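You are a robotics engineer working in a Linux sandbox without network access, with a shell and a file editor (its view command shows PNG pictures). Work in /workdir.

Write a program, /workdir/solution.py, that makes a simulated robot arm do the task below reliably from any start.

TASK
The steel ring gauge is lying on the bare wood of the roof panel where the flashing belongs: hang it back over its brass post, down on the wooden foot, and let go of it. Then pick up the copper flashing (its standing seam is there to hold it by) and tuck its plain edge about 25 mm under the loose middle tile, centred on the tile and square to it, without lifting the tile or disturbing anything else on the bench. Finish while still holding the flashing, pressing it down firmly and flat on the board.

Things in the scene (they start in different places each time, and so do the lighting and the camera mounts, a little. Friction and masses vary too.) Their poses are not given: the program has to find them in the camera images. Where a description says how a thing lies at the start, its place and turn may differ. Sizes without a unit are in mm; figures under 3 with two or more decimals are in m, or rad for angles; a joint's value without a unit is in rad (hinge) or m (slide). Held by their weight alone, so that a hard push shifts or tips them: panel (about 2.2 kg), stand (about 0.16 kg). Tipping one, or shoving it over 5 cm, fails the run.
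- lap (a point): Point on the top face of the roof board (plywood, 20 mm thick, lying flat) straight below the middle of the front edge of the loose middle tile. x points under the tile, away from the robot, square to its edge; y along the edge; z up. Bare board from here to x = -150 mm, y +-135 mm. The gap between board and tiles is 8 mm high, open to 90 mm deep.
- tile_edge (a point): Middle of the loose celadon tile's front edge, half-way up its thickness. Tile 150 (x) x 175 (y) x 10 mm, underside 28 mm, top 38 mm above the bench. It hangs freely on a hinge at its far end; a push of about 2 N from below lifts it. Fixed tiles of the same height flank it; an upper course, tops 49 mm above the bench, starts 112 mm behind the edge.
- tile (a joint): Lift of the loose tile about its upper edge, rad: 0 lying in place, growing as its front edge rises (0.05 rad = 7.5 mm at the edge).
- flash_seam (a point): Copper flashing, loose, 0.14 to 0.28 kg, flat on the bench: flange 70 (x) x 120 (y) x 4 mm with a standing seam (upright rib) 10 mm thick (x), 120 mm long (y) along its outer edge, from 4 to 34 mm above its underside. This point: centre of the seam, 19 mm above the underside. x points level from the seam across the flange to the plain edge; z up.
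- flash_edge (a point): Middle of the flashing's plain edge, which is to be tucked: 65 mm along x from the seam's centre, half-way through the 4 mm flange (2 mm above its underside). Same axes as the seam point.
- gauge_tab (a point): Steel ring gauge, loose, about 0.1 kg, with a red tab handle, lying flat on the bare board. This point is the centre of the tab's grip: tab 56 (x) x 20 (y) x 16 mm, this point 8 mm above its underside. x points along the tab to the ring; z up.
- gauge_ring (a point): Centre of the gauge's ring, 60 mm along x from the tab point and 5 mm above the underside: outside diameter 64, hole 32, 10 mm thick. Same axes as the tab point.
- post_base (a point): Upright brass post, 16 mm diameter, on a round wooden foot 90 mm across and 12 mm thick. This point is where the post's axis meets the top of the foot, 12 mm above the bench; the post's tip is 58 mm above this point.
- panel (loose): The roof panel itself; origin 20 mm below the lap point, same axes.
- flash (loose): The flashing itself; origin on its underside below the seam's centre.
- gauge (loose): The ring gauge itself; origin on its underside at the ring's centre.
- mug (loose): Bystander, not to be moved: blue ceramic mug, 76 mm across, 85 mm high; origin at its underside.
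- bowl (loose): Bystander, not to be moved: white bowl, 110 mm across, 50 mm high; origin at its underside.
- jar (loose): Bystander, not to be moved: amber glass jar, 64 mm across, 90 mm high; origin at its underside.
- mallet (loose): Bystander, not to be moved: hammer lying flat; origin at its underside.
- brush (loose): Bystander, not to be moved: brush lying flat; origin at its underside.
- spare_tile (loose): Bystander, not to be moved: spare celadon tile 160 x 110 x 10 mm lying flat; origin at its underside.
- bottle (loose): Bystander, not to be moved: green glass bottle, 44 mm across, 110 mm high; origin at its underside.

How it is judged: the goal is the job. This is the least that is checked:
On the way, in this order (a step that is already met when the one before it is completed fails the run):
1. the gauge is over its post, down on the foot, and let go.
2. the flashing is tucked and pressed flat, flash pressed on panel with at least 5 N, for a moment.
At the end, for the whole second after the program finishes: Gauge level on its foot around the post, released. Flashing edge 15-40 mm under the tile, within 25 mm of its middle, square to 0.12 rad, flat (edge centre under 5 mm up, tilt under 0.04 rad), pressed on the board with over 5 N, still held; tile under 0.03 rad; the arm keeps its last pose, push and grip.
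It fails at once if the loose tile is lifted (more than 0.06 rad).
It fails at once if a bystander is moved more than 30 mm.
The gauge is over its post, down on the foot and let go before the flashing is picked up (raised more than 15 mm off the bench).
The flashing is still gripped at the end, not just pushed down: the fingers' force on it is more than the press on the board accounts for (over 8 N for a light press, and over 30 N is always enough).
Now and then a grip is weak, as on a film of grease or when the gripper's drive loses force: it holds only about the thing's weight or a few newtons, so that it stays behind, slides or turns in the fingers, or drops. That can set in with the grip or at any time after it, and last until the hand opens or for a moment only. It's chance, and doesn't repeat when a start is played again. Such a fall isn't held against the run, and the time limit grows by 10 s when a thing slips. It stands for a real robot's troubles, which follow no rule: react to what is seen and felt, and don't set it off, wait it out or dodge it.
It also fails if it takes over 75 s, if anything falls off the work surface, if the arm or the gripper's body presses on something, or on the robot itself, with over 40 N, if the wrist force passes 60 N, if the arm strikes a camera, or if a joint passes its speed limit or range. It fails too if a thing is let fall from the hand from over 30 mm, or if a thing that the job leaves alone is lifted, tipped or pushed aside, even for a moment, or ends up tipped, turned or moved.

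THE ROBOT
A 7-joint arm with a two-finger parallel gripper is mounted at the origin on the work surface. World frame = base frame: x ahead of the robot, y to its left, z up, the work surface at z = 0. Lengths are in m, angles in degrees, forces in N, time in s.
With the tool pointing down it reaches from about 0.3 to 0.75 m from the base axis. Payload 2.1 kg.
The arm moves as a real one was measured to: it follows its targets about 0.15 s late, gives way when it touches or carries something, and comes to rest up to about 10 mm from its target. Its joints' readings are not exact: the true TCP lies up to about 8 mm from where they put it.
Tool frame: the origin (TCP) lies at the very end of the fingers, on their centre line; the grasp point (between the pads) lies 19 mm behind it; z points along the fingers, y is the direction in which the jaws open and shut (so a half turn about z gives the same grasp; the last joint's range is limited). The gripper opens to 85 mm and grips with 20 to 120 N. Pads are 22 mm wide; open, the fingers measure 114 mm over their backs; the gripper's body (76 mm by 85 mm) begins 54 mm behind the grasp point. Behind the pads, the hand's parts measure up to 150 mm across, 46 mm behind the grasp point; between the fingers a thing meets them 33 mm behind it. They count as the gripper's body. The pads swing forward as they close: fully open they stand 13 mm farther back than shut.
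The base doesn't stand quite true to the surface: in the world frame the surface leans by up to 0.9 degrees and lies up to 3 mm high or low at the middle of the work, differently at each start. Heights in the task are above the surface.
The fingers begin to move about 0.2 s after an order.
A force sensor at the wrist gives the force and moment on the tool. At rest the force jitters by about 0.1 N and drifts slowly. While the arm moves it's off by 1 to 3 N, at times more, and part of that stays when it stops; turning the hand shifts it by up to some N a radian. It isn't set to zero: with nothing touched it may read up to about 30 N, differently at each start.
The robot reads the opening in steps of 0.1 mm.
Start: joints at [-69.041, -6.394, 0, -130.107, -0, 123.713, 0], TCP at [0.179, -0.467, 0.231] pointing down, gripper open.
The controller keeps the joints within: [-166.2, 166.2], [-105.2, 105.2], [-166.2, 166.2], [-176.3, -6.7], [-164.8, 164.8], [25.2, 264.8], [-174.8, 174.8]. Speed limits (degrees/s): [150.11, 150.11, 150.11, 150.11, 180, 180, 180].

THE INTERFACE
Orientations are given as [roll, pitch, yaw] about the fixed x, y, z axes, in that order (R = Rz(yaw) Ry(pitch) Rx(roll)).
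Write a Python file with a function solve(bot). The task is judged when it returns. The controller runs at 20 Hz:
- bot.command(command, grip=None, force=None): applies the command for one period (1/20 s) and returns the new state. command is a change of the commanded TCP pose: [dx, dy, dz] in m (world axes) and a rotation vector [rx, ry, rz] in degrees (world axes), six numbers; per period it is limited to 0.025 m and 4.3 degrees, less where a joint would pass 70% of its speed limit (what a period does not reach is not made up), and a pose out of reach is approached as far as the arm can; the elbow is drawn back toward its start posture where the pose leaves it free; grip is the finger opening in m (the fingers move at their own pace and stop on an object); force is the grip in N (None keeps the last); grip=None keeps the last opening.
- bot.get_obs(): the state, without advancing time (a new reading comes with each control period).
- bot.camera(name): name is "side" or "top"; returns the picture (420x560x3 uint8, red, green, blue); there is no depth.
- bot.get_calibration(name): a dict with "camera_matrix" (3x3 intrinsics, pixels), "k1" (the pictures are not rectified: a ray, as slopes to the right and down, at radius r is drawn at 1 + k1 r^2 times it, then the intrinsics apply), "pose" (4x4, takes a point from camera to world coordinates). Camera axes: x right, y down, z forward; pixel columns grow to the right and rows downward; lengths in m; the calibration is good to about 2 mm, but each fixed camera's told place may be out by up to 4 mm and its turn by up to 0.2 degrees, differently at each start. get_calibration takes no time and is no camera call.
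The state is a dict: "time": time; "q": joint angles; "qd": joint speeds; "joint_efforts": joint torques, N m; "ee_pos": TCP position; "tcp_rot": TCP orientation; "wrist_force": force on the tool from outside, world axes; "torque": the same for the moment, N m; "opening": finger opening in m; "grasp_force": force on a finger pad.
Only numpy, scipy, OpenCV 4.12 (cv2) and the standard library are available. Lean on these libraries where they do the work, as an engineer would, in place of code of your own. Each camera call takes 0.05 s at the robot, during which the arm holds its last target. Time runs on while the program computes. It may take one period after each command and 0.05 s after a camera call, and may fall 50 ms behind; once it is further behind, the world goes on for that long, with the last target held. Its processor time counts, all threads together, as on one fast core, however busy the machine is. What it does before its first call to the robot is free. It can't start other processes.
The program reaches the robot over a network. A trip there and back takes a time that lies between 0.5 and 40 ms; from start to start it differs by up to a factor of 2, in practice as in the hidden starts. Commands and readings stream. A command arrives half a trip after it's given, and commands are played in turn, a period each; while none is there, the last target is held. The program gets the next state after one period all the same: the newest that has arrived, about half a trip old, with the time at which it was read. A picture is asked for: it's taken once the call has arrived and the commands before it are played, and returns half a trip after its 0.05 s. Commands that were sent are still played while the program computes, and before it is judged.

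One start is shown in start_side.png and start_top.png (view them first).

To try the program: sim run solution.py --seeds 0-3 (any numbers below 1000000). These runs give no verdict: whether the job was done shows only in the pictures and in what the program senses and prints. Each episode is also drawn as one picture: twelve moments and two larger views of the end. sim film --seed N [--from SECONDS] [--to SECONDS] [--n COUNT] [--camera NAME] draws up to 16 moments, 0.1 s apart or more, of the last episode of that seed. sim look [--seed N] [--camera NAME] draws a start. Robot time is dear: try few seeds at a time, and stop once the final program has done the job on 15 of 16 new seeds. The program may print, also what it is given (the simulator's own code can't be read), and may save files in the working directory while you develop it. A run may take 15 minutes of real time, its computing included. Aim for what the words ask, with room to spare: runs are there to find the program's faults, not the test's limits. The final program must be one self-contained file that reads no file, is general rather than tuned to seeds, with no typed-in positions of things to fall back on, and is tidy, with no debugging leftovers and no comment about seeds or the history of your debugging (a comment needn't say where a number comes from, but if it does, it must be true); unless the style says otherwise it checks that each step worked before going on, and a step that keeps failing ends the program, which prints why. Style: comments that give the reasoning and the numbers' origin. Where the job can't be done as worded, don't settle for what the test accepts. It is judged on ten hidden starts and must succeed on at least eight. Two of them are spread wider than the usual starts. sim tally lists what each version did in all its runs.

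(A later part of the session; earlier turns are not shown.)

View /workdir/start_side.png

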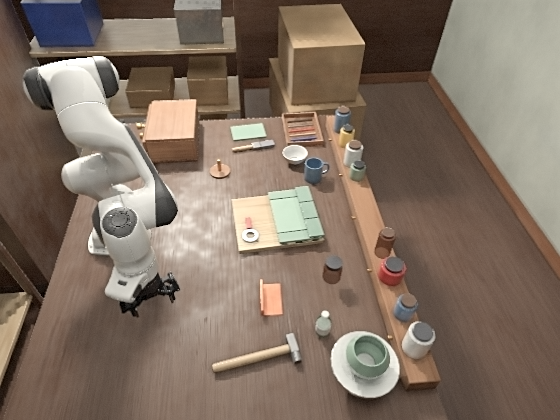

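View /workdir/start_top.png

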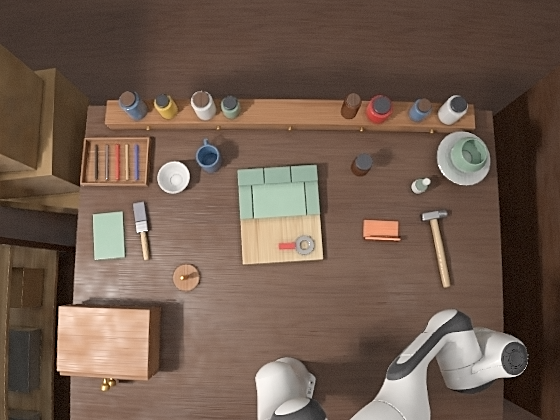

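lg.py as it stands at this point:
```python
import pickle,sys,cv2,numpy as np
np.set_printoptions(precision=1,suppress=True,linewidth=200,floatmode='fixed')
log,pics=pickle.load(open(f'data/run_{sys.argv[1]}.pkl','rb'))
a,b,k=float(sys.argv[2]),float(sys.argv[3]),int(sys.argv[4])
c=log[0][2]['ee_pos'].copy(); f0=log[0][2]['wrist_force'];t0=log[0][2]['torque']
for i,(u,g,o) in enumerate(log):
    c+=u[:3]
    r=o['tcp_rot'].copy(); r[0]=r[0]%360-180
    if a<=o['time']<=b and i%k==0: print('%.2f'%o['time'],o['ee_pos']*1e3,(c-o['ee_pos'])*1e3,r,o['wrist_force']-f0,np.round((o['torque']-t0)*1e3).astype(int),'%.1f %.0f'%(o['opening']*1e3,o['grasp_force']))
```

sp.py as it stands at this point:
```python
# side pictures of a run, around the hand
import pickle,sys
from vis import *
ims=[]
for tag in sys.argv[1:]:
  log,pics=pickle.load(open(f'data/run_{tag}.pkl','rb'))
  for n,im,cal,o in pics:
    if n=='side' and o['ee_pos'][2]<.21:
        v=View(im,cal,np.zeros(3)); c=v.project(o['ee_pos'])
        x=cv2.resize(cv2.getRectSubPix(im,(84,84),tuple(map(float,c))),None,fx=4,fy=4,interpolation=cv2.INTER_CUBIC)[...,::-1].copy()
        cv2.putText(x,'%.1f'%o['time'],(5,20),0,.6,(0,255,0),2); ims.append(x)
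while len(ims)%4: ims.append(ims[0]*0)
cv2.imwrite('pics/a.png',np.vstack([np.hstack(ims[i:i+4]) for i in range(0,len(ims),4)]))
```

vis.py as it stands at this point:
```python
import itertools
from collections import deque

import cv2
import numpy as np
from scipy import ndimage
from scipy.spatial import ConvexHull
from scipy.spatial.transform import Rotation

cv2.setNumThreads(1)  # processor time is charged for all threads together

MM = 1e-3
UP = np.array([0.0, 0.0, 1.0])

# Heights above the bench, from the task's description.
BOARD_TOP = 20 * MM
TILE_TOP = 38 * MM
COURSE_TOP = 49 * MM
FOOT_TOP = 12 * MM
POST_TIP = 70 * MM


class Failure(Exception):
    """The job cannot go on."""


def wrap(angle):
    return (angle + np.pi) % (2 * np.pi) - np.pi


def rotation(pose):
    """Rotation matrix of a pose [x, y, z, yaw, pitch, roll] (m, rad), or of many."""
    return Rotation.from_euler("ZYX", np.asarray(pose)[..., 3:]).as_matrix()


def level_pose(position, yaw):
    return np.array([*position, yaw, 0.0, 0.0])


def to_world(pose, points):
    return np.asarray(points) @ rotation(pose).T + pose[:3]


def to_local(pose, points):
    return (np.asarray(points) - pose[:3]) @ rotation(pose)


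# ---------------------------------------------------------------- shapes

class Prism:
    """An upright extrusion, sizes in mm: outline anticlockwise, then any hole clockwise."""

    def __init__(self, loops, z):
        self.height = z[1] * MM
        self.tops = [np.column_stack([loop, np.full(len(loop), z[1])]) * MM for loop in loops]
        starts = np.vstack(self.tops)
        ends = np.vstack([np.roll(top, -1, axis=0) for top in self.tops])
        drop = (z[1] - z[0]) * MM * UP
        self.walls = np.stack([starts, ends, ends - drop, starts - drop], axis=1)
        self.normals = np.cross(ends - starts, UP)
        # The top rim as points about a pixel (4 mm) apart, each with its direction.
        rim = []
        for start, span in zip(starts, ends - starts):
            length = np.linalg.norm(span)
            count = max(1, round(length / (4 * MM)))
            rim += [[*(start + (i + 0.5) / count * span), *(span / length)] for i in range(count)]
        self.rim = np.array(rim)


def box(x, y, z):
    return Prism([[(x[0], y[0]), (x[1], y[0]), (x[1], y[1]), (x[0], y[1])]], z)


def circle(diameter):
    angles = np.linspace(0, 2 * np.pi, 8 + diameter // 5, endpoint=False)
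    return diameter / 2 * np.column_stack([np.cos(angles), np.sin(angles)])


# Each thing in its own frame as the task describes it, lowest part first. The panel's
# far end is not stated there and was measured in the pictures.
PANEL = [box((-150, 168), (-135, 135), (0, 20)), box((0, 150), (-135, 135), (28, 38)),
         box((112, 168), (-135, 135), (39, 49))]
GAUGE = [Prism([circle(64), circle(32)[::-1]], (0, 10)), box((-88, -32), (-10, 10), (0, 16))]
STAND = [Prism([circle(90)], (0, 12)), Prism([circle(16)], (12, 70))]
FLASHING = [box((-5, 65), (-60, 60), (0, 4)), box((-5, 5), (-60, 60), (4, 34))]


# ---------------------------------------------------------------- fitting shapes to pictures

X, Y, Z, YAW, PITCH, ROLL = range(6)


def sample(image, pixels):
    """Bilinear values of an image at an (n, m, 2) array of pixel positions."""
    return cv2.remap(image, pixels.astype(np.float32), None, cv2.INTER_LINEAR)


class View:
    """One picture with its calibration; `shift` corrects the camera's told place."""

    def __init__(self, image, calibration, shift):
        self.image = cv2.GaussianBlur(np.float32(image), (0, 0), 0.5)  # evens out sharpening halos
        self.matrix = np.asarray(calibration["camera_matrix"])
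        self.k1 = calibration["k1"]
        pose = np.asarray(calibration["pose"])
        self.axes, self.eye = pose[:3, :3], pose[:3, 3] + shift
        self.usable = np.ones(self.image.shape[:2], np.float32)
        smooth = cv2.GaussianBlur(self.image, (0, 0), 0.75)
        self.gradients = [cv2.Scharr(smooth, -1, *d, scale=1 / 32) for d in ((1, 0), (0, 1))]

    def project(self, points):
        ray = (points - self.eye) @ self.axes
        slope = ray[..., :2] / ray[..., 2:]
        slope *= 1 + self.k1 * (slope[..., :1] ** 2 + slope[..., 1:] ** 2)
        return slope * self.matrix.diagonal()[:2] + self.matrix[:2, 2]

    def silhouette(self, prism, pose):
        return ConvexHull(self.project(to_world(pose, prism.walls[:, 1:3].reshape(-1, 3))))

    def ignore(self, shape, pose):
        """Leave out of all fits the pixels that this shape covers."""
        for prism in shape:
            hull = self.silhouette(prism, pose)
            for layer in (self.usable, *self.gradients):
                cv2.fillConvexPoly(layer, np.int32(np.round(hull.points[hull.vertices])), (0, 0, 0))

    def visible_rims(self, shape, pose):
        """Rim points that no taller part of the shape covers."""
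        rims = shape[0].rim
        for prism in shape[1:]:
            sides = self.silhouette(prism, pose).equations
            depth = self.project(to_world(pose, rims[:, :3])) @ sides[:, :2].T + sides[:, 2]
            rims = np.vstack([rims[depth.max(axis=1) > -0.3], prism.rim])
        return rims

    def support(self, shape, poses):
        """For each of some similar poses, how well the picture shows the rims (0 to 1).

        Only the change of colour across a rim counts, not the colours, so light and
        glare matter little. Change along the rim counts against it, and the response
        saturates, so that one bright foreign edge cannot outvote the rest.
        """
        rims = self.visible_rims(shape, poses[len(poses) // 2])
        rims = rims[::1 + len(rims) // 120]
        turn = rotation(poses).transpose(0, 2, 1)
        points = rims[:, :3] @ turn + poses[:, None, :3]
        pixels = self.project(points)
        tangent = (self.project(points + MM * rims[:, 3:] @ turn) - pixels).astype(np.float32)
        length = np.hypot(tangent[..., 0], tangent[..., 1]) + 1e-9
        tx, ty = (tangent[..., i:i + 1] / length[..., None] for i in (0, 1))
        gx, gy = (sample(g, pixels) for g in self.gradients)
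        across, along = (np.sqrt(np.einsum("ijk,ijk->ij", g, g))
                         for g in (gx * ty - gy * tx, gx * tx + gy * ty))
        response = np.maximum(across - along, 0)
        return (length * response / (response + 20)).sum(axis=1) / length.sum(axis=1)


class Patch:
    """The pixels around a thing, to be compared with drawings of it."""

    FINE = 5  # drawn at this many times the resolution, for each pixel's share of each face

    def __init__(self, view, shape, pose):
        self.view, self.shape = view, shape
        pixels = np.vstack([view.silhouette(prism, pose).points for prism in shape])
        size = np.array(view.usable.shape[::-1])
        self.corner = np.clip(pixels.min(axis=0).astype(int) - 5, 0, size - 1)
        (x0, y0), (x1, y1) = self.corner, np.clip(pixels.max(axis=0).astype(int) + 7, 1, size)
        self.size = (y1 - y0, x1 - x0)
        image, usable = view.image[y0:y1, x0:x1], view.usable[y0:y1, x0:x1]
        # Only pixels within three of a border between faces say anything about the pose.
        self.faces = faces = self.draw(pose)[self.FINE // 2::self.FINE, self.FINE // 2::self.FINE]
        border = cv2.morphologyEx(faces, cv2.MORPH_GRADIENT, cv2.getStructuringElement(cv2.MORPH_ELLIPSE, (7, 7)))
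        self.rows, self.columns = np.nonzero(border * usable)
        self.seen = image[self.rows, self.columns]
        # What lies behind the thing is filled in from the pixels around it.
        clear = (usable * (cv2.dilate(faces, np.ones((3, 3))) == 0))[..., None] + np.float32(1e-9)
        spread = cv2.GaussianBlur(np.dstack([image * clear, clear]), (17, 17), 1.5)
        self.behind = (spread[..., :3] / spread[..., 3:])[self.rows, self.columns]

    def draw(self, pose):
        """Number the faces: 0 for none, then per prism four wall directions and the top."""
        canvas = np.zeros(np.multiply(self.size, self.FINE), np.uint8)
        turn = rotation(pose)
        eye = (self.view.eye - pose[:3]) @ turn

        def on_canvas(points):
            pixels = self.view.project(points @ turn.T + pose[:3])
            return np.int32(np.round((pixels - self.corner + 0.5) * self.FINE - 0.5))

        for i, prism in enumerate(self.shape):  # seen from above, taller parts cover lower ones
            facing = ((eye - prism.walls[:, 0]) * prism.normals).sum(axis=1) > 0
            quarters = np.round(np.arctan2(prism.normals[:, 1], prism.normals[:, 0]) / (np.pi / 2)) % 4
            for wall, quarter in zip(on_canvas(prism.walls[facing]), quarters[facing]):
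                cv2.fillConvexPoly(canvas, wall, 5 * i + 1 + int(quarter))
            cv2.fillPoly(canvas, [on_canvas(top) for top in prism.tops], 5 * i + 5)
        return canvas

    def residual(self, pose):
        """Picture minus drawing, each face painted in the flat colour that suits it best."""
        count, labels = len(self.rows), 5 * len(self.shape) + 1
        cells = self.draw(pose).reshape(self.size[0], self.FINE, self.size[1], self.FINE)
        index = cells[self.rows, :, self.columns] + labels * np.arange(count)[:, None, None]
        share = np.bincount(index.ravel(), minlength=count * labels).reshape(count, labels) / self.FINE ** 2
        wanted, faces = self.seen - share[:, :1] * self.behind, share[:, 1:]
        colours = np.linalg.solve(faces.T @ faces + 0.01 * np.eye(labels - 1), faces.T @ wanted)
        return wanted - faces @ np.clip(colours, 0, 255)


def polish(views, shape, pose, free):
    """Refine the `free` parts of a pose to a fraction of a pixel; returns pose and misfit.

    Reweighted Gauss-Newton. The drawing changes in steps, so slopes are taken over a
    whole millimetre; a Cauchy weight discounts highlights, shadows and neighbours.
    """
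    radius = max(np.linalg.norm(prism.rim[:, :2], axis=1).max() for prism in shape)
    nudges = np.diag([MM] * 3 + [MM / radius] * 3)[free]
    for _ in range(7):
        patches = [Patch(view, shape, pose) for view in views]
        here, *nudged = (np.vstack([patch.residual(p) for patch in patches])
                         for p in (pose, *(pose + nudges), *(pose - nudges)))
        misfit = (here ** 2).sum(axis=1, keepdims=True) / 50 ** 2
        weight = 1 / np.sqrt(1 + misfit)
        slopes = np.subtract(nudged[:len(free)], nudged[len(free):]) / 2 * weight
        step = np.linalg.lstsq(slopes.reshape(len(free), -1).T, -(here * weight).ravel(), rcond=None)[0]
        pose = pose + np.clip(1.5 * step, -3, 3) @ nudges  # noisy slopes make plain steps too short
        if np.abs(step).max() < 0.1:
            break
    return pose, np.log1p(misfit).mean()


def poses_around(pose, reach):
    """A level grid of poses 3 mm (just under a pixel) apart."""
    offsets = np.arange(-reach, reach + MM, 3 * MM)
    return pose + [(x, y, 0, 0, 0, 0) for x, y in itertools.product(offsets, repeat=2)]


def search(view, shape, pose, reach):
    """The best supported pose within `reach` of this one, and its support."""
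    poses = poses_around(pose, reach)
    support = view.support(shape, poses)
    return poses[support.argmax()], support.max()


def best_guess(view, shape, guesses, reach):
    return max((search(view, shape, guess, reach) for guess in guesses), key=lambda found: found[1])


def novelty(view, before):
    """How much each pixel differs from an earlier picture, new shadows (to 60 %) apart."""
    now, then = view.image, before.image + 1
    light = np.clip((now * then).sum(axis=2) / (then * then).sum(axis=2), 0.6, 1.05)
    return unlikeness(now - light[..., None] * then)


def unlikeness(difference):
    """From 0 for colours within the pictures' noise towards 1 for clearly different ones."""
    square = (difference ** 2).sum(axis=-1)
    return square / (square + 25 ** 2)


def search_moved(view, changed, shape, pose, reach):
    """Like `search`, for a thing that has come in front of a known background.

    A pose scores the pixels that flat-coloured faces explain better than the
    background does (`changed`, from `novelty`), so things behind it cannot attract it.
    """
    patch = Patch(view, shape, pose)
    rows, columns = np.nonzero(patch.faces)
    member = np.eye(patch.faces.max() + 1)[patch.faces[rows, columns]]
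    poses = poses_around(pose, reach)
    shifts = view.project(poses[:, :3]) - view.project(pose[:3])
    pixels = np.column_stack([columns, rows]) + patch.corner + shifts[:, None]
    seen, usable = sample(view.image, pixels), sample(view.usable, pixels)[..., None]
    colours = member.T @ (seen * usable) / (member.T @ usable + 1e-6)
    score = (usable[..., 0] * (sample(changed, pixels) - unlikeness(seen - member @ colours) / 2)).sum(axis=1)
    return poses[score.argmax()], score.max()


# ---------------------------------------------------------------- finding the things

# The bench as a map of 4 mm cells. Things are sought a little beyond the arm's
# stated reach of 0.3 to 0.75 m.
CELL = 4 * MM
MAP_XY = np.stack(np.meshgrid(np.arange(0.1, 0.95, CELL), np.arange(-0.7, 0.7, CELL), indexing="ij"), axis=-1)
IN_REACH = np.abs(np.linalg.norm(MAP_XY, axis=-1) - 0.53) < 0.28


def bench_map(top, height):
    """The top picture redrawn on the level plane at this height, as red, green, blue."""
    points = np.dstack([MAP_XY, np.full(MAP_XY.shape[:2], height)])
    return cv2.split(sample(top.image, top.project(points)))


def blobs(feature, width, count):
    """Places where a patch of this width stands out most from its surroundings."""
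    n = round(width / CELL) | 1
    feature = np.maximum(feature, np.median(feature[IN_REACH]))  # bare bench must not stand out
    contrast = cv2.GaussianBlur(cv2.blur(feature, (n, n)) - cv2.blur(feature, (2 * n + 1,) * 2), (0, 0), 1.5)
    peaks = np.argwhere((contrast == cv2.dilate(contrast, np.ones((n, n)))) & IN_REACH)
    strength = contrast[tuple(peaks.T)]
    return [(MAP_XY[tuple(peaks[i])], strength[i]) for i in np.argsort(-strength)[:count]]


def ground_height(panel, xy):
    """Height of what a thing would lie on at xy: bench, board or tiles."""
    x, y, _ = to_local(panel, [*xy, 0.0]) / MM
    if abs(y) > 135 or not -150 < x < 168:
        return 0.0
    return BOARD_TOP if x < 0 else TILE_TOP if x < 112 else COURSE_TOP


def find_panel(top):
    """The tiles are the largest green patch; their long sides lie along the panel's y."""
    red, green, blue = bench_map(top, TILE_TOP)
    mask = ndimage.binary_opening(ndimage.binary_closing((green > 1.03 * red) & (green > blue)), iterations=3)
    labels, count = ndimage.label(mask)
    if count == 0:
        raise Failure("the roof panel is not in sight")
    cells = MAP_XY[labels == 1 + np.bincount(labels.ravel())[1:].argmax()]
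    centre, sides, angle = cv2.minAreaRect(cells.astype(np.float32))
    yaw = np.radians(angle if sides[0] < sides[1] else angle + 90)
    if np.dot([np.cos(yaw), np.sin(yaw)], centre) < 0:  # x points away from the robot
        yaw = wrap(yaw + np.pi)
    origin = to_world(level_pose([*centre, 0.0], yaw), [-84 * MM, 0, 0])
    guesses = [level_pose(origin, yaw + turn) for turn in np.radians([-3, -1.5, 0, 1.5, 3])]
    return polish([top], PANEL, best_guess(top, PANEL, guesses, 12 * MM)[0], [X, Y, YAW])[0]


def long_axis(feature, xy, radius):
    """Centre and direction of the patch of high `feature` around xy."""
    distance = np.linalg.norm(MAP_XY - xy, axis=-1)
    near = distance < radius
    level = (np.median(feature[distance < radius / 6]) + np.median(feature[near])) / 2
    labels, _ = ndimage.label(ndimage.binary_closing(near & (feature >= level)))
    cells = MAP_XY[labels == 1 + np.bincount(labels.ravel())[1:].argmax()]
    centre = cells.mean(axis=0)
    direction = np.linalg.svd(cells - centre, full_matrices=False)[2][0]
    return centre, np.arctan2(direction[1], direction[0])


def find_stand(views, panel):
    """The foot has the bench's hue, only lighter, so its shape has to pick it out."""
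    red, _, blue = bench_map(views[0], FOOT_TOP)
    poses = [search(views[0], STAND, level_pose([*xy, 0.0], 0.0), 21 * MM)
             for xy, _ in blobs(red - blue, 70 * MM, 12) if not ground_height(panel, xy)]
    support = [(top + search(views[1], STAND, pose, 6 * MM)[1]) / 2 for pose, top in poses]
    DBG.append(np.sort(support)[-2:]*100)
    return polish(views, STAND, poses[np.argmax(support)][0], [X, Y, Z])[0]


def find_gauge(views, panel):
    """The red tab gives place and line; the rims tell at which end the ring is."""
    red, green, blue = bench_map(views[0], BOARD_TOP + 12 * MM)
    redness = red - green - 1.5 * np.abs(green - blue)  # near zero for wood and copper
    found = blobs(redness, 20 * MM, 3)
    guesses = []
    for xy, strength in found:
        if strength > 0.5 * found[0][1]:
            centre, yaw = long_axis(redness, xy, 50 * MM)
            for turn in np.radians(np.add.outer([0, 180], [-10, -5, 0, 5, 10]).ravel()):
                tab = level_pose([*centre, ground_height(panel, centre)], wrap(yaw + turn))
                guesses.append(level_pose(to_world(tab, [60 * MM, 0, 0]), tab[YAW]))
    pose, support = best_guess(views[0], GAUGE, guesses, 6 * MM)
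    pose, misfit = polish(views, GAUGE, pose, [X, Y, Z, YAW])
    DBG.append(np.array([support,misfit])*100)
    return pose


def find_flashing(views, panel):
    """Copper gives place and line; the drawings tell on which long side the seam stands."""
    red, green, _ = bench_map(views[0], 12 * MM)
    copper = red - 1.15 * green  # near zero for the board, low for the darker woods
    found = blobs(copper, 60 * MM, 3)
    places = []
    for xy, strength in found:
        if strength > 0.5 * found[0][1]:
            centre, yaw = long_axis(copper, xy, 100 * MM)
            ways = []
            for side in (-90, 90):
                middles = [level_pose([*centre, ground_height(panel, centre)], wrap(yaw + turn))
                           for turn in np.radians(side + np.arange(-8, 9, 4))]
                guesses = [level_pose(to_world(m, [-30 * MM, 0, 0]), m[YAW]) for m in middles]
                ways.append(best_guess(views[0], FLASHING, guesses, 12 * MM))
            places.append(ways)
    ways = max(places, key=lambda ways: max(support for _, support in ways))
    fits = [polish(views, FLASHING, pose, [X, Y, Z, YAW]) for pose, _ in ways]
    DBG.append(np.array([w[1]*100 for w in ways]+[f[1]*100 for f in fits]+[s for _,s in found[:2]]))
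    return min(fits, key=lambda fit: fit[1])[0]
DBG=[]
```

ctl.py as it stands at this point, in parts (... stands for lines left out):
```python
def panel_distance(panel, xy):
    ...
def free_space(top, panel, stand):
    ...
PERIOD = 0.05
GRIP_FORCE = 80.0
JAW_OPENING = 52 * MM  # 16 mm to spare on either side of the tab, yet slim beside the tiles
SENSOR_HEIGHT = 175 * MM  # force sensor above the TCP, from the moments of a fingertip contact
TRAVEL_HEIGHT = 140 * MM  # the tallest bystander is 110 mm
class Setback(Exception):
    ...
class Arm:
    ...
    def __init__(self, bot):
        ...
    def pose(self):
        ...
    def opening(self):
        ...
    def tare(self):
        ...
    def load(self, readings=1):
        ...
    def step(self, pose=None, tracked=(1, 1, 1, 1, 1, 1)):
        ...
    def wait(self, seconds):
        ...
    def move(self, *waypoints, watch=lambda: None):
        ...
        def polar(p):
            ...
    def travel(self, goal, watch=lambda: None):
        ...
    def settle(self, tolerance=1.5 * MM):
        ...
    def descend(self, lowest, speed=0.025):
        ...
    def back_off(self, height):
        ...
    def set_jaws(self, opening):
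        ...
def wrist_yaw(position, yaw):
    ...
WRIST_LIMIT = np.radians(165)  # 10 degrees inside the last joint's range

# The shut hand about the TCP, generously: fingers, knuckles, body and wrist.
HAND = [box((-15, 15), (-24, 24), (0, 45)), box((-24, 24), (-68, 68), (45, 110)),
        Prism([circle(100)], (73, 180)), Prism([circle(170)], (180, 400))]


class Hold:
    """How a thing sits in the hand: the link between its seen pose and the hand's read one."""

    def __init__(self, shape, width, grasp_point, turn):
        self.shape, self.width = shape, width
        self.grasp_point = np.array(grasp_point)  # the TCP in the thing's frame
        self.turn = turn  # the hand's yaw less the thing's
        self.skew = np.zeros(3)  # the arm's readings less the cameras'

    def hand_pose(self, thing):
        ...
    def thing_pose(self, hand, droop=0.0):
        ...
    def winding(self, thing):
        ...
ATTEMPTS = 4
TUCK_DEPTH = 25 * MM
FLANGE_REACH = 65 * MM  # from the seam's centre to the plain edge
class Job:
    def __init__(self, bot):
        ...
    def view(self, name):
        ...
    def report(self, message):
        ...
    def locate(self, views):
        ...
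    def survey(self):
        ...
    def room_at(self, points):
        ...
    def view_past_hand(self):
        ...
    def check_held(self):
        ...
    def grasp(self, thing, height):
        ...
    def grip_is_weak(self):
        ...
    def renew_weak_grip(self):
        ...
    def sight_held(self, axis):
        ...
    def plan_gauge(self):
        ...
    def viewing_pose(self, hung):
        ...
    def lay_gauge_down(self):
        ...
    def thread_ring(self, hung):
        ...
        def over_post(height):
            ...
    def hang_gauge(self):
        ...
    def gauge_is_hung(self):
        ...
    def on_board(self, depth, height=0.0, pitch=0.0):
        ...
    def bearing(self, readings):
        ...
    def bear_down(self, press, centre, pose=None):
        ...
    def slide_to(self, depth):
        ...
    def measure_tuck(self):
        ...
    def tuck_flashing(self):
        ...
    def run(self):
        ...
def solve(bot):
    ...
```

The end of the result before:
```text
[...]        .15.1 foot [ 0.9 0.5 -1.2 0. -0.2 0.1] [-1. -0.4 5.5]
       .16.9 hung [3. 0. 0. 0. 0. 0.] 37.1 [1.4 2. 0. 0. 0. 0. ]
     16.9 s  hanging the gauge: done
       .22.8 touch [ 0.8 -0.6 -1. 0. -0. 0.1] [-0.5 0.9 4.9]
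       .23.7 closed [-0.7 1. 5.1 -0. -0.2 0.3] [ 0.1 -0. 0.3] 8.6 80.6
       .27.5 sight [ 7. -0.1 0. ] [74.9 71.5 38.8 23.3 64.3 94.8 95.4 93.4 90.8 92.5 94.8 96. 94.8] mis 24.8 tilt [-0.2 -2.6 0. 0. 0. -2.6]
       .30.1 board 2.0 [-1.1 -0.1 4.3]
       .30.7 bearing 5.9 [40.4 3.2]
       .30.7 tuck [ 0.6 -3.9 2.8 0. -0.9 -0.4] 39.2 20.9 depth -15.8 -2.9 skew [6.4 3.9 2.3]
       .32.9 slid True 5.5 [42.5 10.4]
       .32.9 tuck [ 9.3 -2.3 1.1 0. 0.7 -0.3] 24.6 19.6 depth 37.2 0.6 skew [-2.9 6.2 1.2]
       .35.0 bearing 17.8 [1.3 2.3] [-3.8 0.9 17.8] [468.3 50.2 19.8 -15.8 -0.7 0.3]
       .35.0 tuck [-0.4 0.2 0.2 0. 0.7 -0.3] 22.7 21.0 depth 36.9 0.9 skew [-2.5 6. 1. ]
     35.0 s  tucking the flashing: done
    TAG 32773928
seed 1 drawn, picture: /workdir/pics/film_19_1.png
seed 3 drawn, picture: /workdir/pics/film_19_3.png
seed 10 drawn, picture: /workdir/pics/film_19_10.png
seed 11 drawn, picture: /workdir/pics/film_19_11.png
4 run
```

```bash
cd /workdir; sed -i "s/o\['ee_pos'\]\[2\]<.21/o['ee_pos'][2]<.21 and o['time']>float(__import__('os').environ.get('T0',0))/" sp.py; T0=20 python3 sp.py 34745056 33044749 37991592 32773928; python3 lg.py 32773928 30 35 4;  python3 lg.py 33044749 9 16.5 3
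```

View /workdir/pics/a.png

```text
30.18 [421.3  65.2  28.6] [ 6.2  3.4 -1.7] [  -1.1    0.1 -106.0] [-1.5 -0.1  2.7] [  39 -117  -31] 8.6 81
30.38 [421.9  65.4  28.7] [ 5.7  3.2 -3.7] [  -1.1    0.1 -106.0] [-1.2 -0.1  0.8] [  75 -106  -17] 8.6 81
30.57 [422.2  65.7  28.6] [ 5.3  2.9 -6.2] [  -1.0    0.3 -106.4] [-1.6  0.2  2.7] [ 35 -36 -10] 8.6 81
30.84 [423.3  66.2  28.2] [ 2.7  2.0 -6.6] [  -0.9    0.5 -106.7] [-2.2  0.2  5.2] [-172   21  -60] 8.6 81
31.04 [423.4  66.1  28.2] [ 5.8  0.5 -5.0] [  -0.9    0.5 -106.7] [-1.6  0.7  4.7] [-18 -75 -73] 8.6 81
31.24 [424.5  64.7  28.4] [11.5  0.1 -4.3] [  -0.8    0.5 -106.3] [-1.4  0.8  0.7] [-21 -19 -26] 8.6 81
31.44 [431.2  62.3  28.2] [11.0  2.3 -5.1] [  -0.5    0.6 -106.3] [-1.4  0.1  1.1] [-231   -4  -65] 8.6 81
31.64 [438.5  62.9  27.9] [ 6.9  0.6 -5.2] [  -0.3    0.7 -106.3] [-1.6  0.2  3.3] [-398   20 -106] 8.6 81
31.84 [442.4  63.1  27.8] [ 6.8 -2.0 -4.7] [  -0.1    0.7 -106.3] [-1.6  0.5  2.7] [-266   31  -85] 8.6 81
32.04 [446.9  61.9  27.7] [ 6.9 -3.1 -4.6] [   0.1    0.7 -106.3] [-1.4  0.6  2.0] [-187   20  -79] 8.6 81
32.24 [452.6  59.9  27.3] [ 4.9 -2.4 -4.4] [   0.4    0.5 -106.1] [-2.1 -0.0  2.7] [-133    6  -51] 8.6 81
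32.44 [456.7  58.9  27.3] [ 4.6 -2.6 -4.2] [   0.5    0.4 -105.9] [-1.6  0.1  2.5] [ 24 -17 -36] 8.6 81
32.64 [460.5  58.0  27.2] [ 5.4 -3.0 -4.4] [   0.6    0.3 -106.0] [-1.3  0.3  2.1] [ 73 -44 -22] 8.6 81
32.84 [464.8  56.7  27.2] [ 0.4 -1.8 -4.6] [   0.7    0.3 -106.1] [-1.5  0.3  3.2] [ 51 -64 -37] 8.6 81
33.10 [465.2  56.6  27.2] [-0.2 -1.5 -6.3] [   0.7    0.3 -106.0] [-1.2  0.2  3.1] [ -15 -187  -66] 8.6 81
33.30 [465.2  56.6  27.1] [ -0.2  -1.5 -10.2] [   0.7    0.3 -106.0] [-2.6  0.3  7.3] [ -6 117 -55] 8.6 82
33.50 [465.1  56.6  27.0] [ -0.1  -1.5 -13.9] [   0.7    0.3 -106.0] [-4.1  0.2 11.9] [-10 487 -47] 8.6 82
33.70 [465.1  56.6  27.0] [ -0.1  -1.5 -15.5] [   0.7    0.3 -106.0] [-5.0  0.1 14.8] [-15 744 -56] 8.6 83
33.90 [465.1  56.5  27.0] [ -0.1  -1.5 -15.8] [   0.7    0.3 -106.0] [-5.2  0.2 15.6] [ 10 809 -80] 8.6 83
34.10 [465.1  56.6  27.0] [ -0.1  -1.5 -15.7] [   0.7    0.3 -106.0] [-4.2  0.2 14.9] [ 67 598 -77] 8.6 83
34.30 [465.1  56.5  26.9] [ -0.1  -1.5 -15.7] [   0.6    0.3 -106.0] [-4.5  0.5 15.7] [  98  652 -102] 8.6 83
34.50 [465.1  56.5  27.0] [ -0.1  -1.5 -15.6] [   0.6    0.3 -106.0] [-4.6  0.7 15.8] [ 133  652 -109] 8.6 83
34.70 [465.1  56.6  27.0] [ -0.2  -1.5 -15.7] [   0.7    0.3 -105.9] [-3.8  0.8 14.3] [ 151  452 -107] 8.6 83
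34.90 [465.3  56.4  27.0] [ -0.3  -1.4 -16.1] [   0.7    0.3 -105.9] [-4.0  0.8 15.4] [ 176  578 -102] 8.6 83
9.04 [482.5 474.8 142.2] [15.8 -1.9 -4.7] [  2.0   0.8 -12.9] [-1.0  2.5 -1.1] [153 144 -19] 17.8 80
9.19 [490.8 474.7 136.3] [ 9.1 -7.4  1.2] [  1.1   0.5 -15.4] [-0.3  0.7 -0.9] [ 72  43 -15] 17.8 80
9.34 [498.5 466.6 133.9] [-3.8  2.3  6.0] [  0.3   0.3 -16.6] [-0.0 -1.1 -1.2] [-101  -23  -14] 17.8 80
9.49 [495.5 469.7 135.4] [-4.2  0.8  5.1] [  0.1   0.3 -16.6] [-0.0 -0.5 -0.6] [  9  14 -14] 17.8 80
9.64 [489.9 475.6 135.3] [ 3.3 -9.8  5.4] [ -0.0   0.2 -16.2] [-1.2  1.1 -0.9] [128 110  -7] 17.8 80
9.79 [493.2 471.9 134.9] [ 0.7 -9.3  6.5] [ -0.2  -0.1 -16.6] [-0.9  0.7 -1.0] [71 60 -9] 17.8 80
9.94 [498.4 466.5 135.0] [-8.8 -1.7  7.3] [ -0.4  -0.4 -17.1] [ 0.1 -0.7 -0.9] [-8 -1  0] 17.8 80
10.23 [492.1 470.3 136.9] [ -1.9 -13.0   4.7] [ -0.4  -0.5 -16.5] [-0.6  0.0 -1.0] [101  89 -14] 17.8 80
10.38 [493.3 463.3 135.9] [  1.0 -35.7   4.1] [ -0.8  -0.5 -16.6] [-1.1  2.3 -0.9] [237 109 -19] 17.8 80
10.53 [500.6 433.2 132.7] [ -3.6 -48.9   2.1] [ -2.3  -0.6 -16.8] [-0.8  1.6 -0.7] [248  78   4] 17.8 80
10.68 [507.9 386.7 128.7] [-11.5 -31.7  -8.4] [ -3.2  -0.3 -17.0] [-0.3 -0.7 -1.2] [ 58 -55  -4] 17.8 80
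10.83 [505.7 350.0 117.2] [-11.7  -0.9 -15.5] [ -3.1   0.2 -17.0] [-0.3 -1.3 -0.6] [-103  -52   -4] 17.8 80
10.98 [496.2 341.1  98.9] [-1.7 14.8 -9.8] [ -2.6   0.2 -16.6] [-0.3 -1.2 -2.1] [12 65 -9] 17.8 80
11.13 [490.7 346.9  88.3] [ 9.8 15.4 -0.7] [ -1.7  -0.1 -16.0] [-1.0 -0.0 -2.3] [ 77 126 -14] 17.8 80
11.28 [493.8 353.5  87.1] [10.5  8.5  1.7] [ -0.7  -0.5 -16.0] [-0.7 -0.0 -1.7] [ 75  61 -19] 17.8 80
11.43 [498.1 355.6  89.4] [ 6.5  5.4 -1.6] [ -0.1  -0.4 -16.3] [-0.4  0.3 -0.8] [ 68  49 -19] 17.8 80
11.58 [499.8 354.4  89.3] [ 3.9  6.8 -3.0] [  0.1  -0.2 -16.3] [-0.5 -0.0 -0.8] [ 11  46 -24] 17.8 80
11.73 [499.1 353.9  87.1] [ 4.6  8.1 -0.5] [  0.0  -0.0 -16.3] [-0.3 -0.0 -1.4] [ 17  48 -32] 17.8 80
11.88 [499.6 354.1  86.6] [4.3 8.5 1.0] [  0.0  -0.0 -16.3] [-0.2  0.2 -1.1] [ 46  68 -14] 17.8 80
12.03 [500.7 355.1  87.7] [ 2.5  7.5 -0.2] [  0.2  -0.1 -16.3] [-0.4  0.1 -1.2] [ 56  47 -14] 17.8 80
12.18 [500.8 355.2  87.8] [ 1.6  7.1 -3.6] [  0.2  -0.1 -16.3] [-0.5 -0.1 -0.9] [21 47 -4] 17.8 80
12.33 [500.0 354.8  85.6] [ 2.0  7.6 -5.9] [  0.0   0.0 -16.2] [-0.3 -0.2 -0.7] [ 39  35 -27] 17.8 80
12.48 [498.2 354.1  80.9] [ 4.3  8.9 -4.6] [ -0.3   0.3 -16.2] [-0.3 -0.1 -1.2] [ 25  60 -14] 17.8 80
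12.63 [498.0 354.6  77.0] [ 5.7  8.9 -3.0] [ -0.3   0.3 -16.2] [-0.2 -0.0 -1.1] [ 41  37 -19] 17.8 80
12.78 [499.1 355.5  74.6] [ 4.7  7.7 -3.6] [ -0.1   0.2 -16.2] [-0.5  0.1 -1.0] [ 39  40 -11] 17.8 80
12.93 [499.6 355.8  72.4] [ 4.0  6.9 -4.8] [ -0.0   0.1 -16.2] [-0.2  0.3 -1.0] [ 35  36 -28] 17.8 80
13.08 [499.5 355.9  69.0] [ 4.0  6.3 -4.8] [ -0.0   0.2 -16.2] [-0.5 -0.1 -0.9] [ 38  50 -11] 17.8 80
13.23 [499.5 356.1  65.2] [ 3.9  5.8 -3.8] [  0.0   0.2 -16.2] [-0.6 -0.2 -1.0] [ 34  47 -20] 17.8 80
13.38 [499.8 356.3  62.2] [ 3.6  5.0 -4.6] [  0.0   0.2 -16.2] [-0.2 -0.1 -0.8] [ 25  41 -15] 17.8 80
13.53 [499.6 356.1  59.3] [ 3.6  4.7 -8.1] [  0.1   0.2 -16.2] [-0.6 -0.1 -1.2] [ 31  43 -11] 17.8 80
13.68 [499.0 355.3  53.4] [ 4.4  5.4 -9.5] [  0.1   0.2 -16.2] [-0.4 -0.1 -0.7] [ 26  46 -14] 17.8 80
13.83 [498.7 355.1  45.4] [ 5.1  5.8 -7.4] [  0.1   0.2 -16.2] [-0.0 -0.1 -0.9] [ 36  44 -14] 17.8 80
13.98 [498.8 355.2  38.4] [ 5.4  5.5 -5.7] [  0.1   0.1 -16.2] [-0.8  0.3 -1.0] [ 28  49 -23] 17.8 80
14.13 [498.9 355.3  33.6] [ 5.5  5.4 -6.8] [  0.1   0.1 -16.2] [-0.9  0.3 -0.9] [ 38  60 -15] 17.8 80
14.28 [498.8 355.0  28.7] [ 5.8  5.7 -6.6] [  0.1   0.1 -16.2] [-0.1  0.3 -0.9] [ 39  35 -19] 17.8 80
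14.43 [498.5 354.8  23.2] [ 6.6  6.2 -3.6] [  0.1   0.1 -16.2] [-0.1  0.3 -1.1] [31 51 -7] 17.8 80
14.58 [498.6 354.8  20.2] [ 7.0  6.3 -2.3] [  0.1   0.0 -16.2] [-0.8 -0.2  0.0] [ -9  41 -19] 17.8 80
14.73 [499.1 355.0  20.1] [ 6.6  6.0 -6.0] [  0.2  -0.1 -16.2] [-0.8  0.2 -0.0] [47 40 -8] 17.8 80
14.88 [499.2 355.2  18.9] [ 6.7  5.9 -9.7] [  0.2  -0.1 -16.2] [-1.7 -0.5  3.7] [-73  30 -49] 17.8 81
15.03 [500.0 355.6  18.2] [ 5.7  5.5 -3.4] [  0.3  -0.2 -16.2] [-2.4 -1.0  7.0] [-153   89  -59] 17.8 81
15.18 [501.3 356.3  19.1] [ 4.4  4.8 -4.4] [  0.4  -0.3 -16.2] [-0.4  0.1  0.4] [ -4  39 -24] 21.3 0
15.33 [500.5 355.8  17.4] [ 5.2  5.3 -2.6] [  0.2  -0.2 -16.2] [-0.4  0.1 -0.3] [ 26  18 -15] 39.9 0
15.48 [500.3 355.6  16.7] [-1.3 -0.8  8.3] [  0.2  -0.2 -16.2] [-0.4  0.0 -0.1] [23 43 -8] 40.0 0
15.63 [501.0 355.5  17.8] [-2.6 -0.9  9.2] [  0.3  -0.2 -16.2] [-0.0  0.0 -0.2] [ 17  34 -11] 40.0 0
15.78 [502.6 355.8  21.7] [-6.1 -1.5  6.0] [  0.5  -0.5 -16.3] [-0.1  0.1 -0.1] [ 21   6 -16] 40.0 0
15.93 [501.8 355.8  23.1] [-6.1 -1.7 14.9] [  0.5  -0.5 -16.2] [-0.4 -0.1 -0.4] [ 8 54 -7] 40.0 0
16.08 [502.7 356.9  28.9] [-7.1 -3.1 33.4] [  0.7  -0.7 -16.2] [-0.9  0.3 -2.4] [ 25  44 -11] 40.0 0
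16.23 [504.4 357.7  50.9] [-9.2 -4.0 42.9] [  0.9  -0.9 -16.2] [ 0.9 -0.6 -0.2] [ 13  46 -16] 40.0 0
16.38 [504.6 357.0  86.4] [-10.1  -3.7  37.2] [  0.9  -1.1 -16.2] [-0.5 -0.0  0.4] [ 10  32 -11] 40.0 0
```

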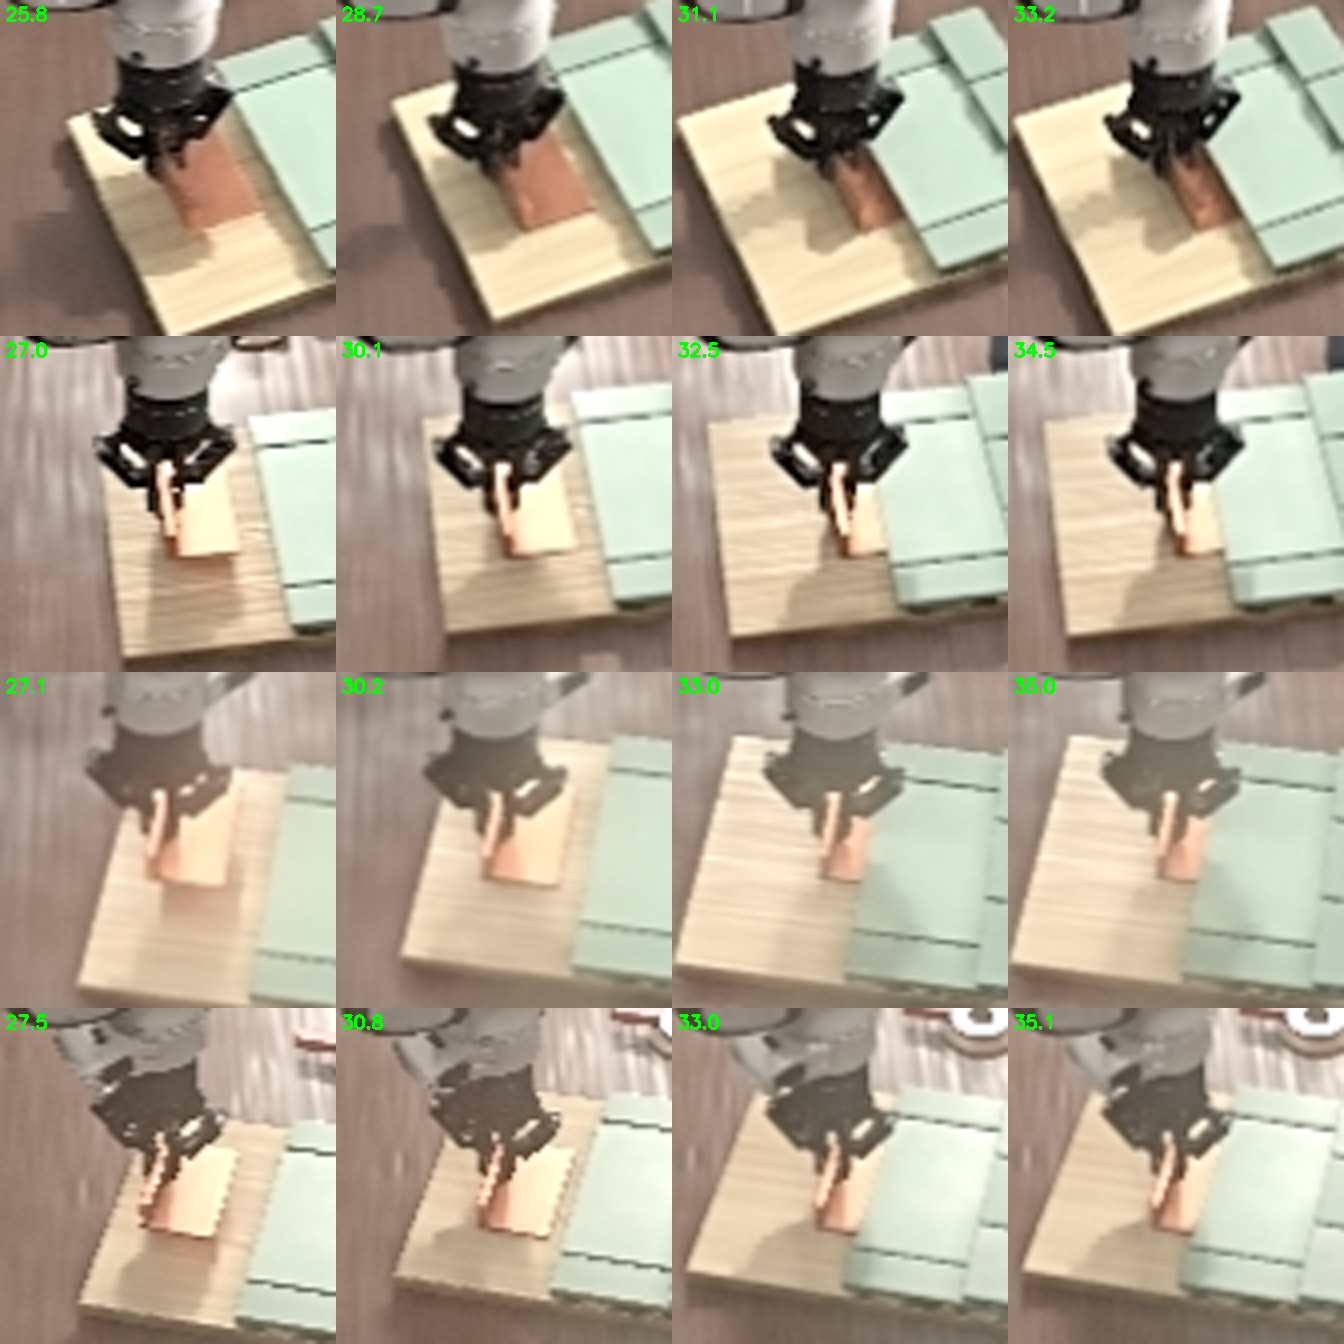

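```bash
cd /workdir; cat > t4.py <<'E'
import pickle
from vis import *
np.set_printoptions(precision=1,suppress=True,linewidth=200)
R={'34469068':(5.8,22.7,29.5),'34745056':(5.7,21.8,28.1),'33044749':(5.7,22.2,29.5),'37991592':(5.1,22.1,29.6),'32773928':(6.1,22.8,30.1)}
ims=[]
for tag,ts in R.items():
    log,pics=pickle.load(open(f'data/run_{tag}.pkl','rb'))
    T=np.array([o['time'] for *_,o in log]); W=np.array([np.r_[o['wrist_force'],o['torque']] for *_,o in log]); Yw=np.radians([o['tcp_rot'][2] for *_,o in log])
    for t in ts[:2]:
        z=W[(T>t-.9)&(T<t-.3)].mean(0); k=(abs(T-t)<.25)&(W[:,2]-z[2]>5)
        if not k.any(): continue
        w=W[k].mean(0)-z; y=Yw[k][0]; u=np.array([-np.sin(y),np.cos(y),0])
        A=np.c_[np.cross(u,w[:3]),np.cross(-UP,w[:3])]
        s=np.linalg.lstsq(A,w[3:],rcond=None); print(tag,w[:3],s[0]*1e3,'cond',s[3], 's@281',np.linalg.lstsq(A[:,:1],w[3:]-.281*A[:,1],rcond=None)[0]*1e3)
    t=ts[2]; z=W[(T>t-1.1)&(T<t-.6)].mean(0); y=Yw[-1]; u=np.array([-np.sin(y),np.cos(y),0]); u*=np.sign(u[0])
    print('   cop',np.array([(np.cross(UP,w[3:]+np.cross(.281*UP,w[:3]))/w[2])@u*1e3 for a in np.arange(t+.2,T[-1]-.2,.35) for w in [W[(T>a)&(T<a+.35)].mean(0)-z]]))
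    n,im,cal,o=pics[-1]; v=View(im,cal,np.zeros(3))
    a,b=np.meshgrid(np.arange(-100,100,.67),np.arange(220,-80,-.67))
    x=np.uint8(sample(v.image,v.project(o['ee_pos']+a[...,None]*MM*u+b[...,None]*MM*UP)))[...,::-1].copy()
    x[::30,::3]=(0,0,255);x[::3,::30]=(0,0,255);x[330]=(0,255,0);x[:,150]=(0,255,0); ims.append(x)
cv2.imwrite('pics/a.png',np.hstack(ims))
E
python3 t4.py
```

View /workdir/pics/a.png

```text
34469068 [-8.1 -1.7 12. ] [-10.9 260.4] cond [14.6  1.2] s@281 [-24.9]
34469068 [-3.3  1.5 12.3] [-31. 260.] cond [12.8  3.4] s@281 [-33.1]
   cop [49.3 50.7 64.  50.8 50.9 51.  55.9 46.3 50.1 52.4 52.4 52.4 53.7 52.3]
34745056 [-7.4  0.9 11.7] [-36.9 303. ] cond [13.8  2. ] s@281 [-23.9]
34745056 [-1.8  1.1  6.9] [-20.8 263.8] cond [7.2 1.3] s@281 [-24.5]
   cop [52.2 57.  65.2 43.3 53.1 56.9 55.5 62.1 59.6 57.7 57.  56.6 56.6 56.8]
33044749 [-8.2  0.6 14.9] [-23.9 280.2] cond [17.   2.8] s@281 [-24.3]
33044749 [-2.5  1.4  8.5] [-24. 236.] cond [8.9 2.7] s@281 [-28.]
   cop [57.1 62.  59.1 56.7 61.9 64.3 69.1 65.9 68.1 61.5 59.3 59.6 60.1 59. ]
37991592 [-5.8  3.1 13.8] [-25.5 298.1] cond [15.3  6. ] s@281 [-28.1]
37991592 [-1.3  0.9  7.1] [-19.2 307.4] cond [7.3 1.6] s@281 [-20.4]
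   cop [71.6 62.9 65.6 63.6 19.1 51.2 64.8 70.2 65.8 64.2 29.9 56.  54.8 54.2 54.8]
32773928 [-8.6 -0.8 14.8] [  6.3 223.7] cond [17.2  0.2] s@281 [-27.]
32773928 [-1.5  1.3  7.2] [ 32.  295.3] cond [7.4 0.8] s@281 [28.4]
   cop [69.7 61.1 67.7 69.7 65.3 73.4 71.5 62.5 46.6 30.1 26.5 25.4 24.8]
```

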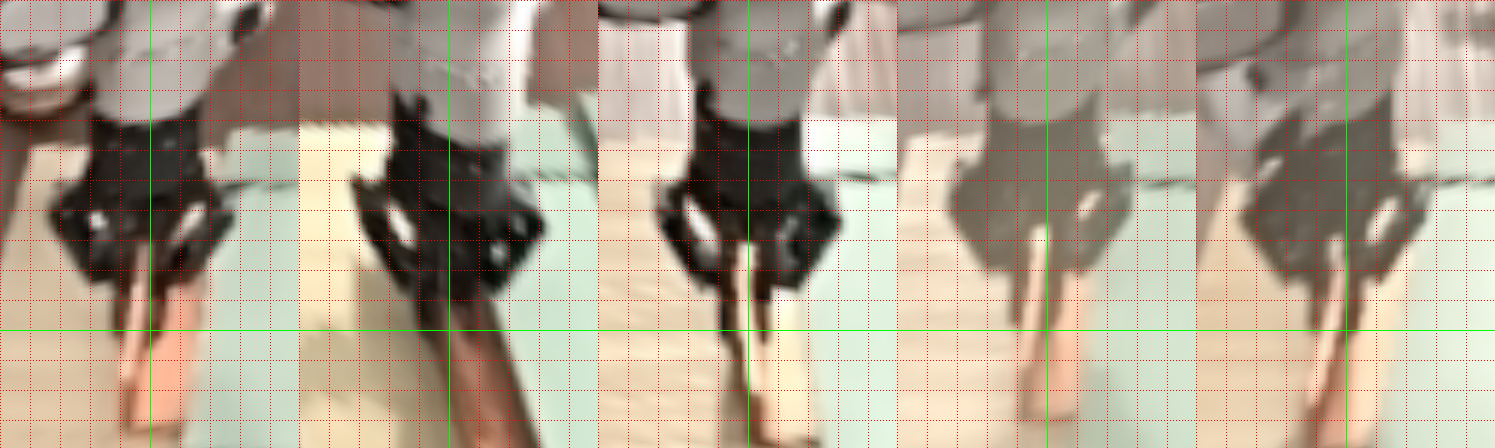

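```bash
cd /workdir; python3 - <<'E'
s=open('vis.py').read()
s=s.replace('''    now, then = view.image, before.image + 1
''','''    now, then = view.image, before.image + 1
    then = np.minimum(then * np.median((now / then)[::4, ::4], axis=(0, 1)), 255)  # the exposure may have changed
''')
s=s.replace('''def poses_around(pose, reach):
    """A level grid of poses 3 mm (just under a pixel) apart."""
    offsets = np.arange(-reach, reach + MM, 3 * MM)''','''def poses_around(pose, reach, spacing=3 * MM):
    """A level grid of poses, by default just under a pixel apart."""
    offsets = np.arange(-reach, reach + spacing / 2, spacing)''')
s=s.replace('''

# ---------------------------------------------------------------- finding the things
''','''

def search_dark(view, shape, pose, reach):
    """Like `search`, for a thing that is darker than all around it; also returns the log contrast."""
    patch = Patch(view, shape, pose)
    inside = patch.faces > 0
    poses = poses_around(pose, reach, 1.5 * MM)
    shifts = patch.corner + view.project(poses[:, :3]) - view.project(pose[:3])
    brightness = np.log(view.image.mean(axis=2) + 30)
    outer, inner = (sample(brightness, np.argwhere(band ^ inside)[:, ::-1] + shifts[:, None]).mean(axis=1)
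                    for band in (ndimage.binary_dilation(inside, iterations=2),
                                 ndimage.binary_erosion(inside, iterations=2)))
    return poses[np.argmax(outer - inner)], np.max(outer - inner)


# ---------------------------------------------------------------- finding the things
''')
open('vis.py','w').write(s)
s=open('ctl.py').read()
s=s.replace('''

class Hold:''','''
# The black gripper shut on the seam, its outline read off side pictures.
GRIPPER = [box((-11, 11), (-16, 16), (0, 45)), box((-14, 14), (-40, 40), (45, 55)),
           box((-14, 14), (-46, 46), (55, 65)), box((-14, 14), (-52, 52), (65, 75)),
           box((-14, 14), (-58, 58), (75, 90)), Prism([circle(75)], (85, 140))]


class Hold:''')
open('ctl.py','w').write(s)
E
cat > t5.py <<'E'
import pickle,sys
exec(open('vis.py').read()+open('ctl.py').read())
np.set_printoptions(precision=1,suppress=True,linewidth=200)
for tag in sys.argv[1:]:
    log,pics=pickle.load(open(f'data/run_{tag}.pkl','rb'))
    top,side=[View(p[1],p[2],np.zeros(3)) for p in pics[:2]]
    p=find_panel(top); p2,_=polish([side],PANEL,search(side,PANEL,p,24*MM)[0],[0,1,3]); m=(p+p2)/2; sh=(m-p2)[:3]
    zend=pics[-1][3]['ee_pos'][2]; print(tag)
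    for n,im,cal,o in pics[-4:]:
        v=View(im,cal,sh); r=np.radians(o['tcp_rot']); h=np.r_[o['ee_pos']+(.026-zend)*UP,r[2],r[1],wrap(r[0]-np.pi)]
        g,c=search_dark(v,GRIPPER,h,18*MM)
        f=level_pose(g[:3]-6*MM*UP,m[3]); v.ignore(GRIPPER,g); v.ignore(PANEL[1:],m)
        ps=np.array([level_pose(to_world(f,[0,y*MM,0]),f[3]) for y in range(-30,31,3)]); su=v.support(FLASHING,ps)
        f2,mis=polish([v],FLASHING,ps[su.argmax()],[X,Y])
        print('  ',((h-g)[:3]@rotation(m))[:2]*1e3,'%.2f'%c,'depth %.1f'%(to_local(m,g[:3])[0]*1e3+65),np.int32(su*100),to_local(f,f2[:3])[:2]*1e3)
E
python3 t5.py 34469068 34745056 33044749 37991592 32773928
```

```text
34469068
   [  6.4 -10.6] 0.45 depth -35.0 [18 16 14 11 11 10 10 14 18 19 19 17 14 10  8  8  8  7  7  7  6] [ 2.9 -1.7]
   [  6.4 -10.6] 0.41 depth -27.0 [11 10 11 12 14 15 16 15 14 17 18 17 14 11  8  7  6  5  5  5  5] [ 2.2 -2.3]
   [ 4.6 -4.9] 0.52 depth 23.1 [5 4 4 4 3 3 4 6 6 6 4 5 6 6 4 2 1 0 0 0 0] [1.3 4.3]
   [ 5.9 -9.2] 0.52 depth 21.3 [7 6 5 4 3 4 6 6 5 4 6 6 6 4 2 1 1 0 0 1 1] [  2.  -32.3]
34745056
   [  0.1 -10.9] 0.49 depth -28.6 [12 12 13 14 14 14 13 11  9  7  7  6  6  5  4  4  3  2  2  2  1] [ -1.7 -14.2]
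   [  3.  -11.7] 0.53 depth -20.9 [ 9 12 15 16 16 15 11  7  6  4  4  4  3  3  2  2  1  0  0  0  0] [  0.3 -15.3]
   [  3.  -11.7] 0.53 depth 29.7 [ 7  8  9 10  9  8  6  5  5  4  3  3  3  2  2  2  1  1  0  0  0] [  0.9 -16.3]
   [  3.  -11.7] 0.51 depth 29.2 [3 4 6 7 7 7 5 3 2 2 2 2 3 2 2 1 0 1 0 0 0] [ -0.5 -14.7]
33044749
   [ 3.  -0.2] 0.63 depth -31.7 [15 14 14 14 13 13 11 10 13 14 15 15 13 11  7  5  4  3  4  4  4] [  1.3 -18.1]
   [-0. -0.] 0.64 depth -16.5 [13 11 11 12 11 10 11 11 11 10 12 14 13 11  9  6  4  5  4  4  3] [-3.6  2.5]
   [ 3.  -0.2] 0.66 depth 27.9 [11  8  8  9  8  9  9  8  9  7  9 11  9  8  6  4  3  2  1  2  2] [-1.1  2.6]
   [ 3.  -0.2] 0.65 depth 27.4 [11  9  8  9  8  8  9  8  9  8  8 11 10  8  6  4  3  2  1  2  2] [ -2.3 -22.3]
37991592
   [ 6.3 -7.9] 0.23 depth -35.3 [11 10 10 10  9  9  9  9  8  7  9 13 14 15 12  9  6  5  5  5  4] [1.  8.9]
   [ 8.1 -9. ] 0.25 depth -26.8 [10 11 10 12 13 13 12 12 13 13 13 12 15 16 15 11  8  7  7  7  7] [1.9 7.4]
   [ 4.8 -8.2] 0.23 depth 32.5 [7 7 6 6 7 6 6 5 5 6 5 4 5 5 5 3 2 1 0 0 0] [  2.9 -17.4]
   [ 4.8 -8.2] 0.23 depth 32.3 [6 6 6 5 6 6 5 5 5 5 5 4 4 4 4 3 2 0 0 0 0] [  3.8 -17.3]
32773928
   [ 8.9 -3.7] 0.27 depth -38.0 [18 18 19 19 19 25 27 27 23 18 15 12 13 12 11 11 11 10 10 10  9] [  3.5 -10.8]
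   [ 8.4 -2.3] 0.29 depth -18.9 [18 18 19 22 23 21 24 26 25 21 18 16 13 12 12 11 11  9  9  9  8] [ 2.6 -9.2]
   [ 8.9 -3.7] 0.31 depth 23.7 [ 8  8  9  9  8  8  9 10 10  8  6  5  3  3  3  2  2  0  0  0  0] [ 2.8 -9.6]
   [ 8.9 -3.7] 0.30 depth 24.0 [ 9  9  9 10  9  8 10 10 10  8  6  5  4  3  2  2  1  0  0  0  0] [ 2.6 -9.3]
```

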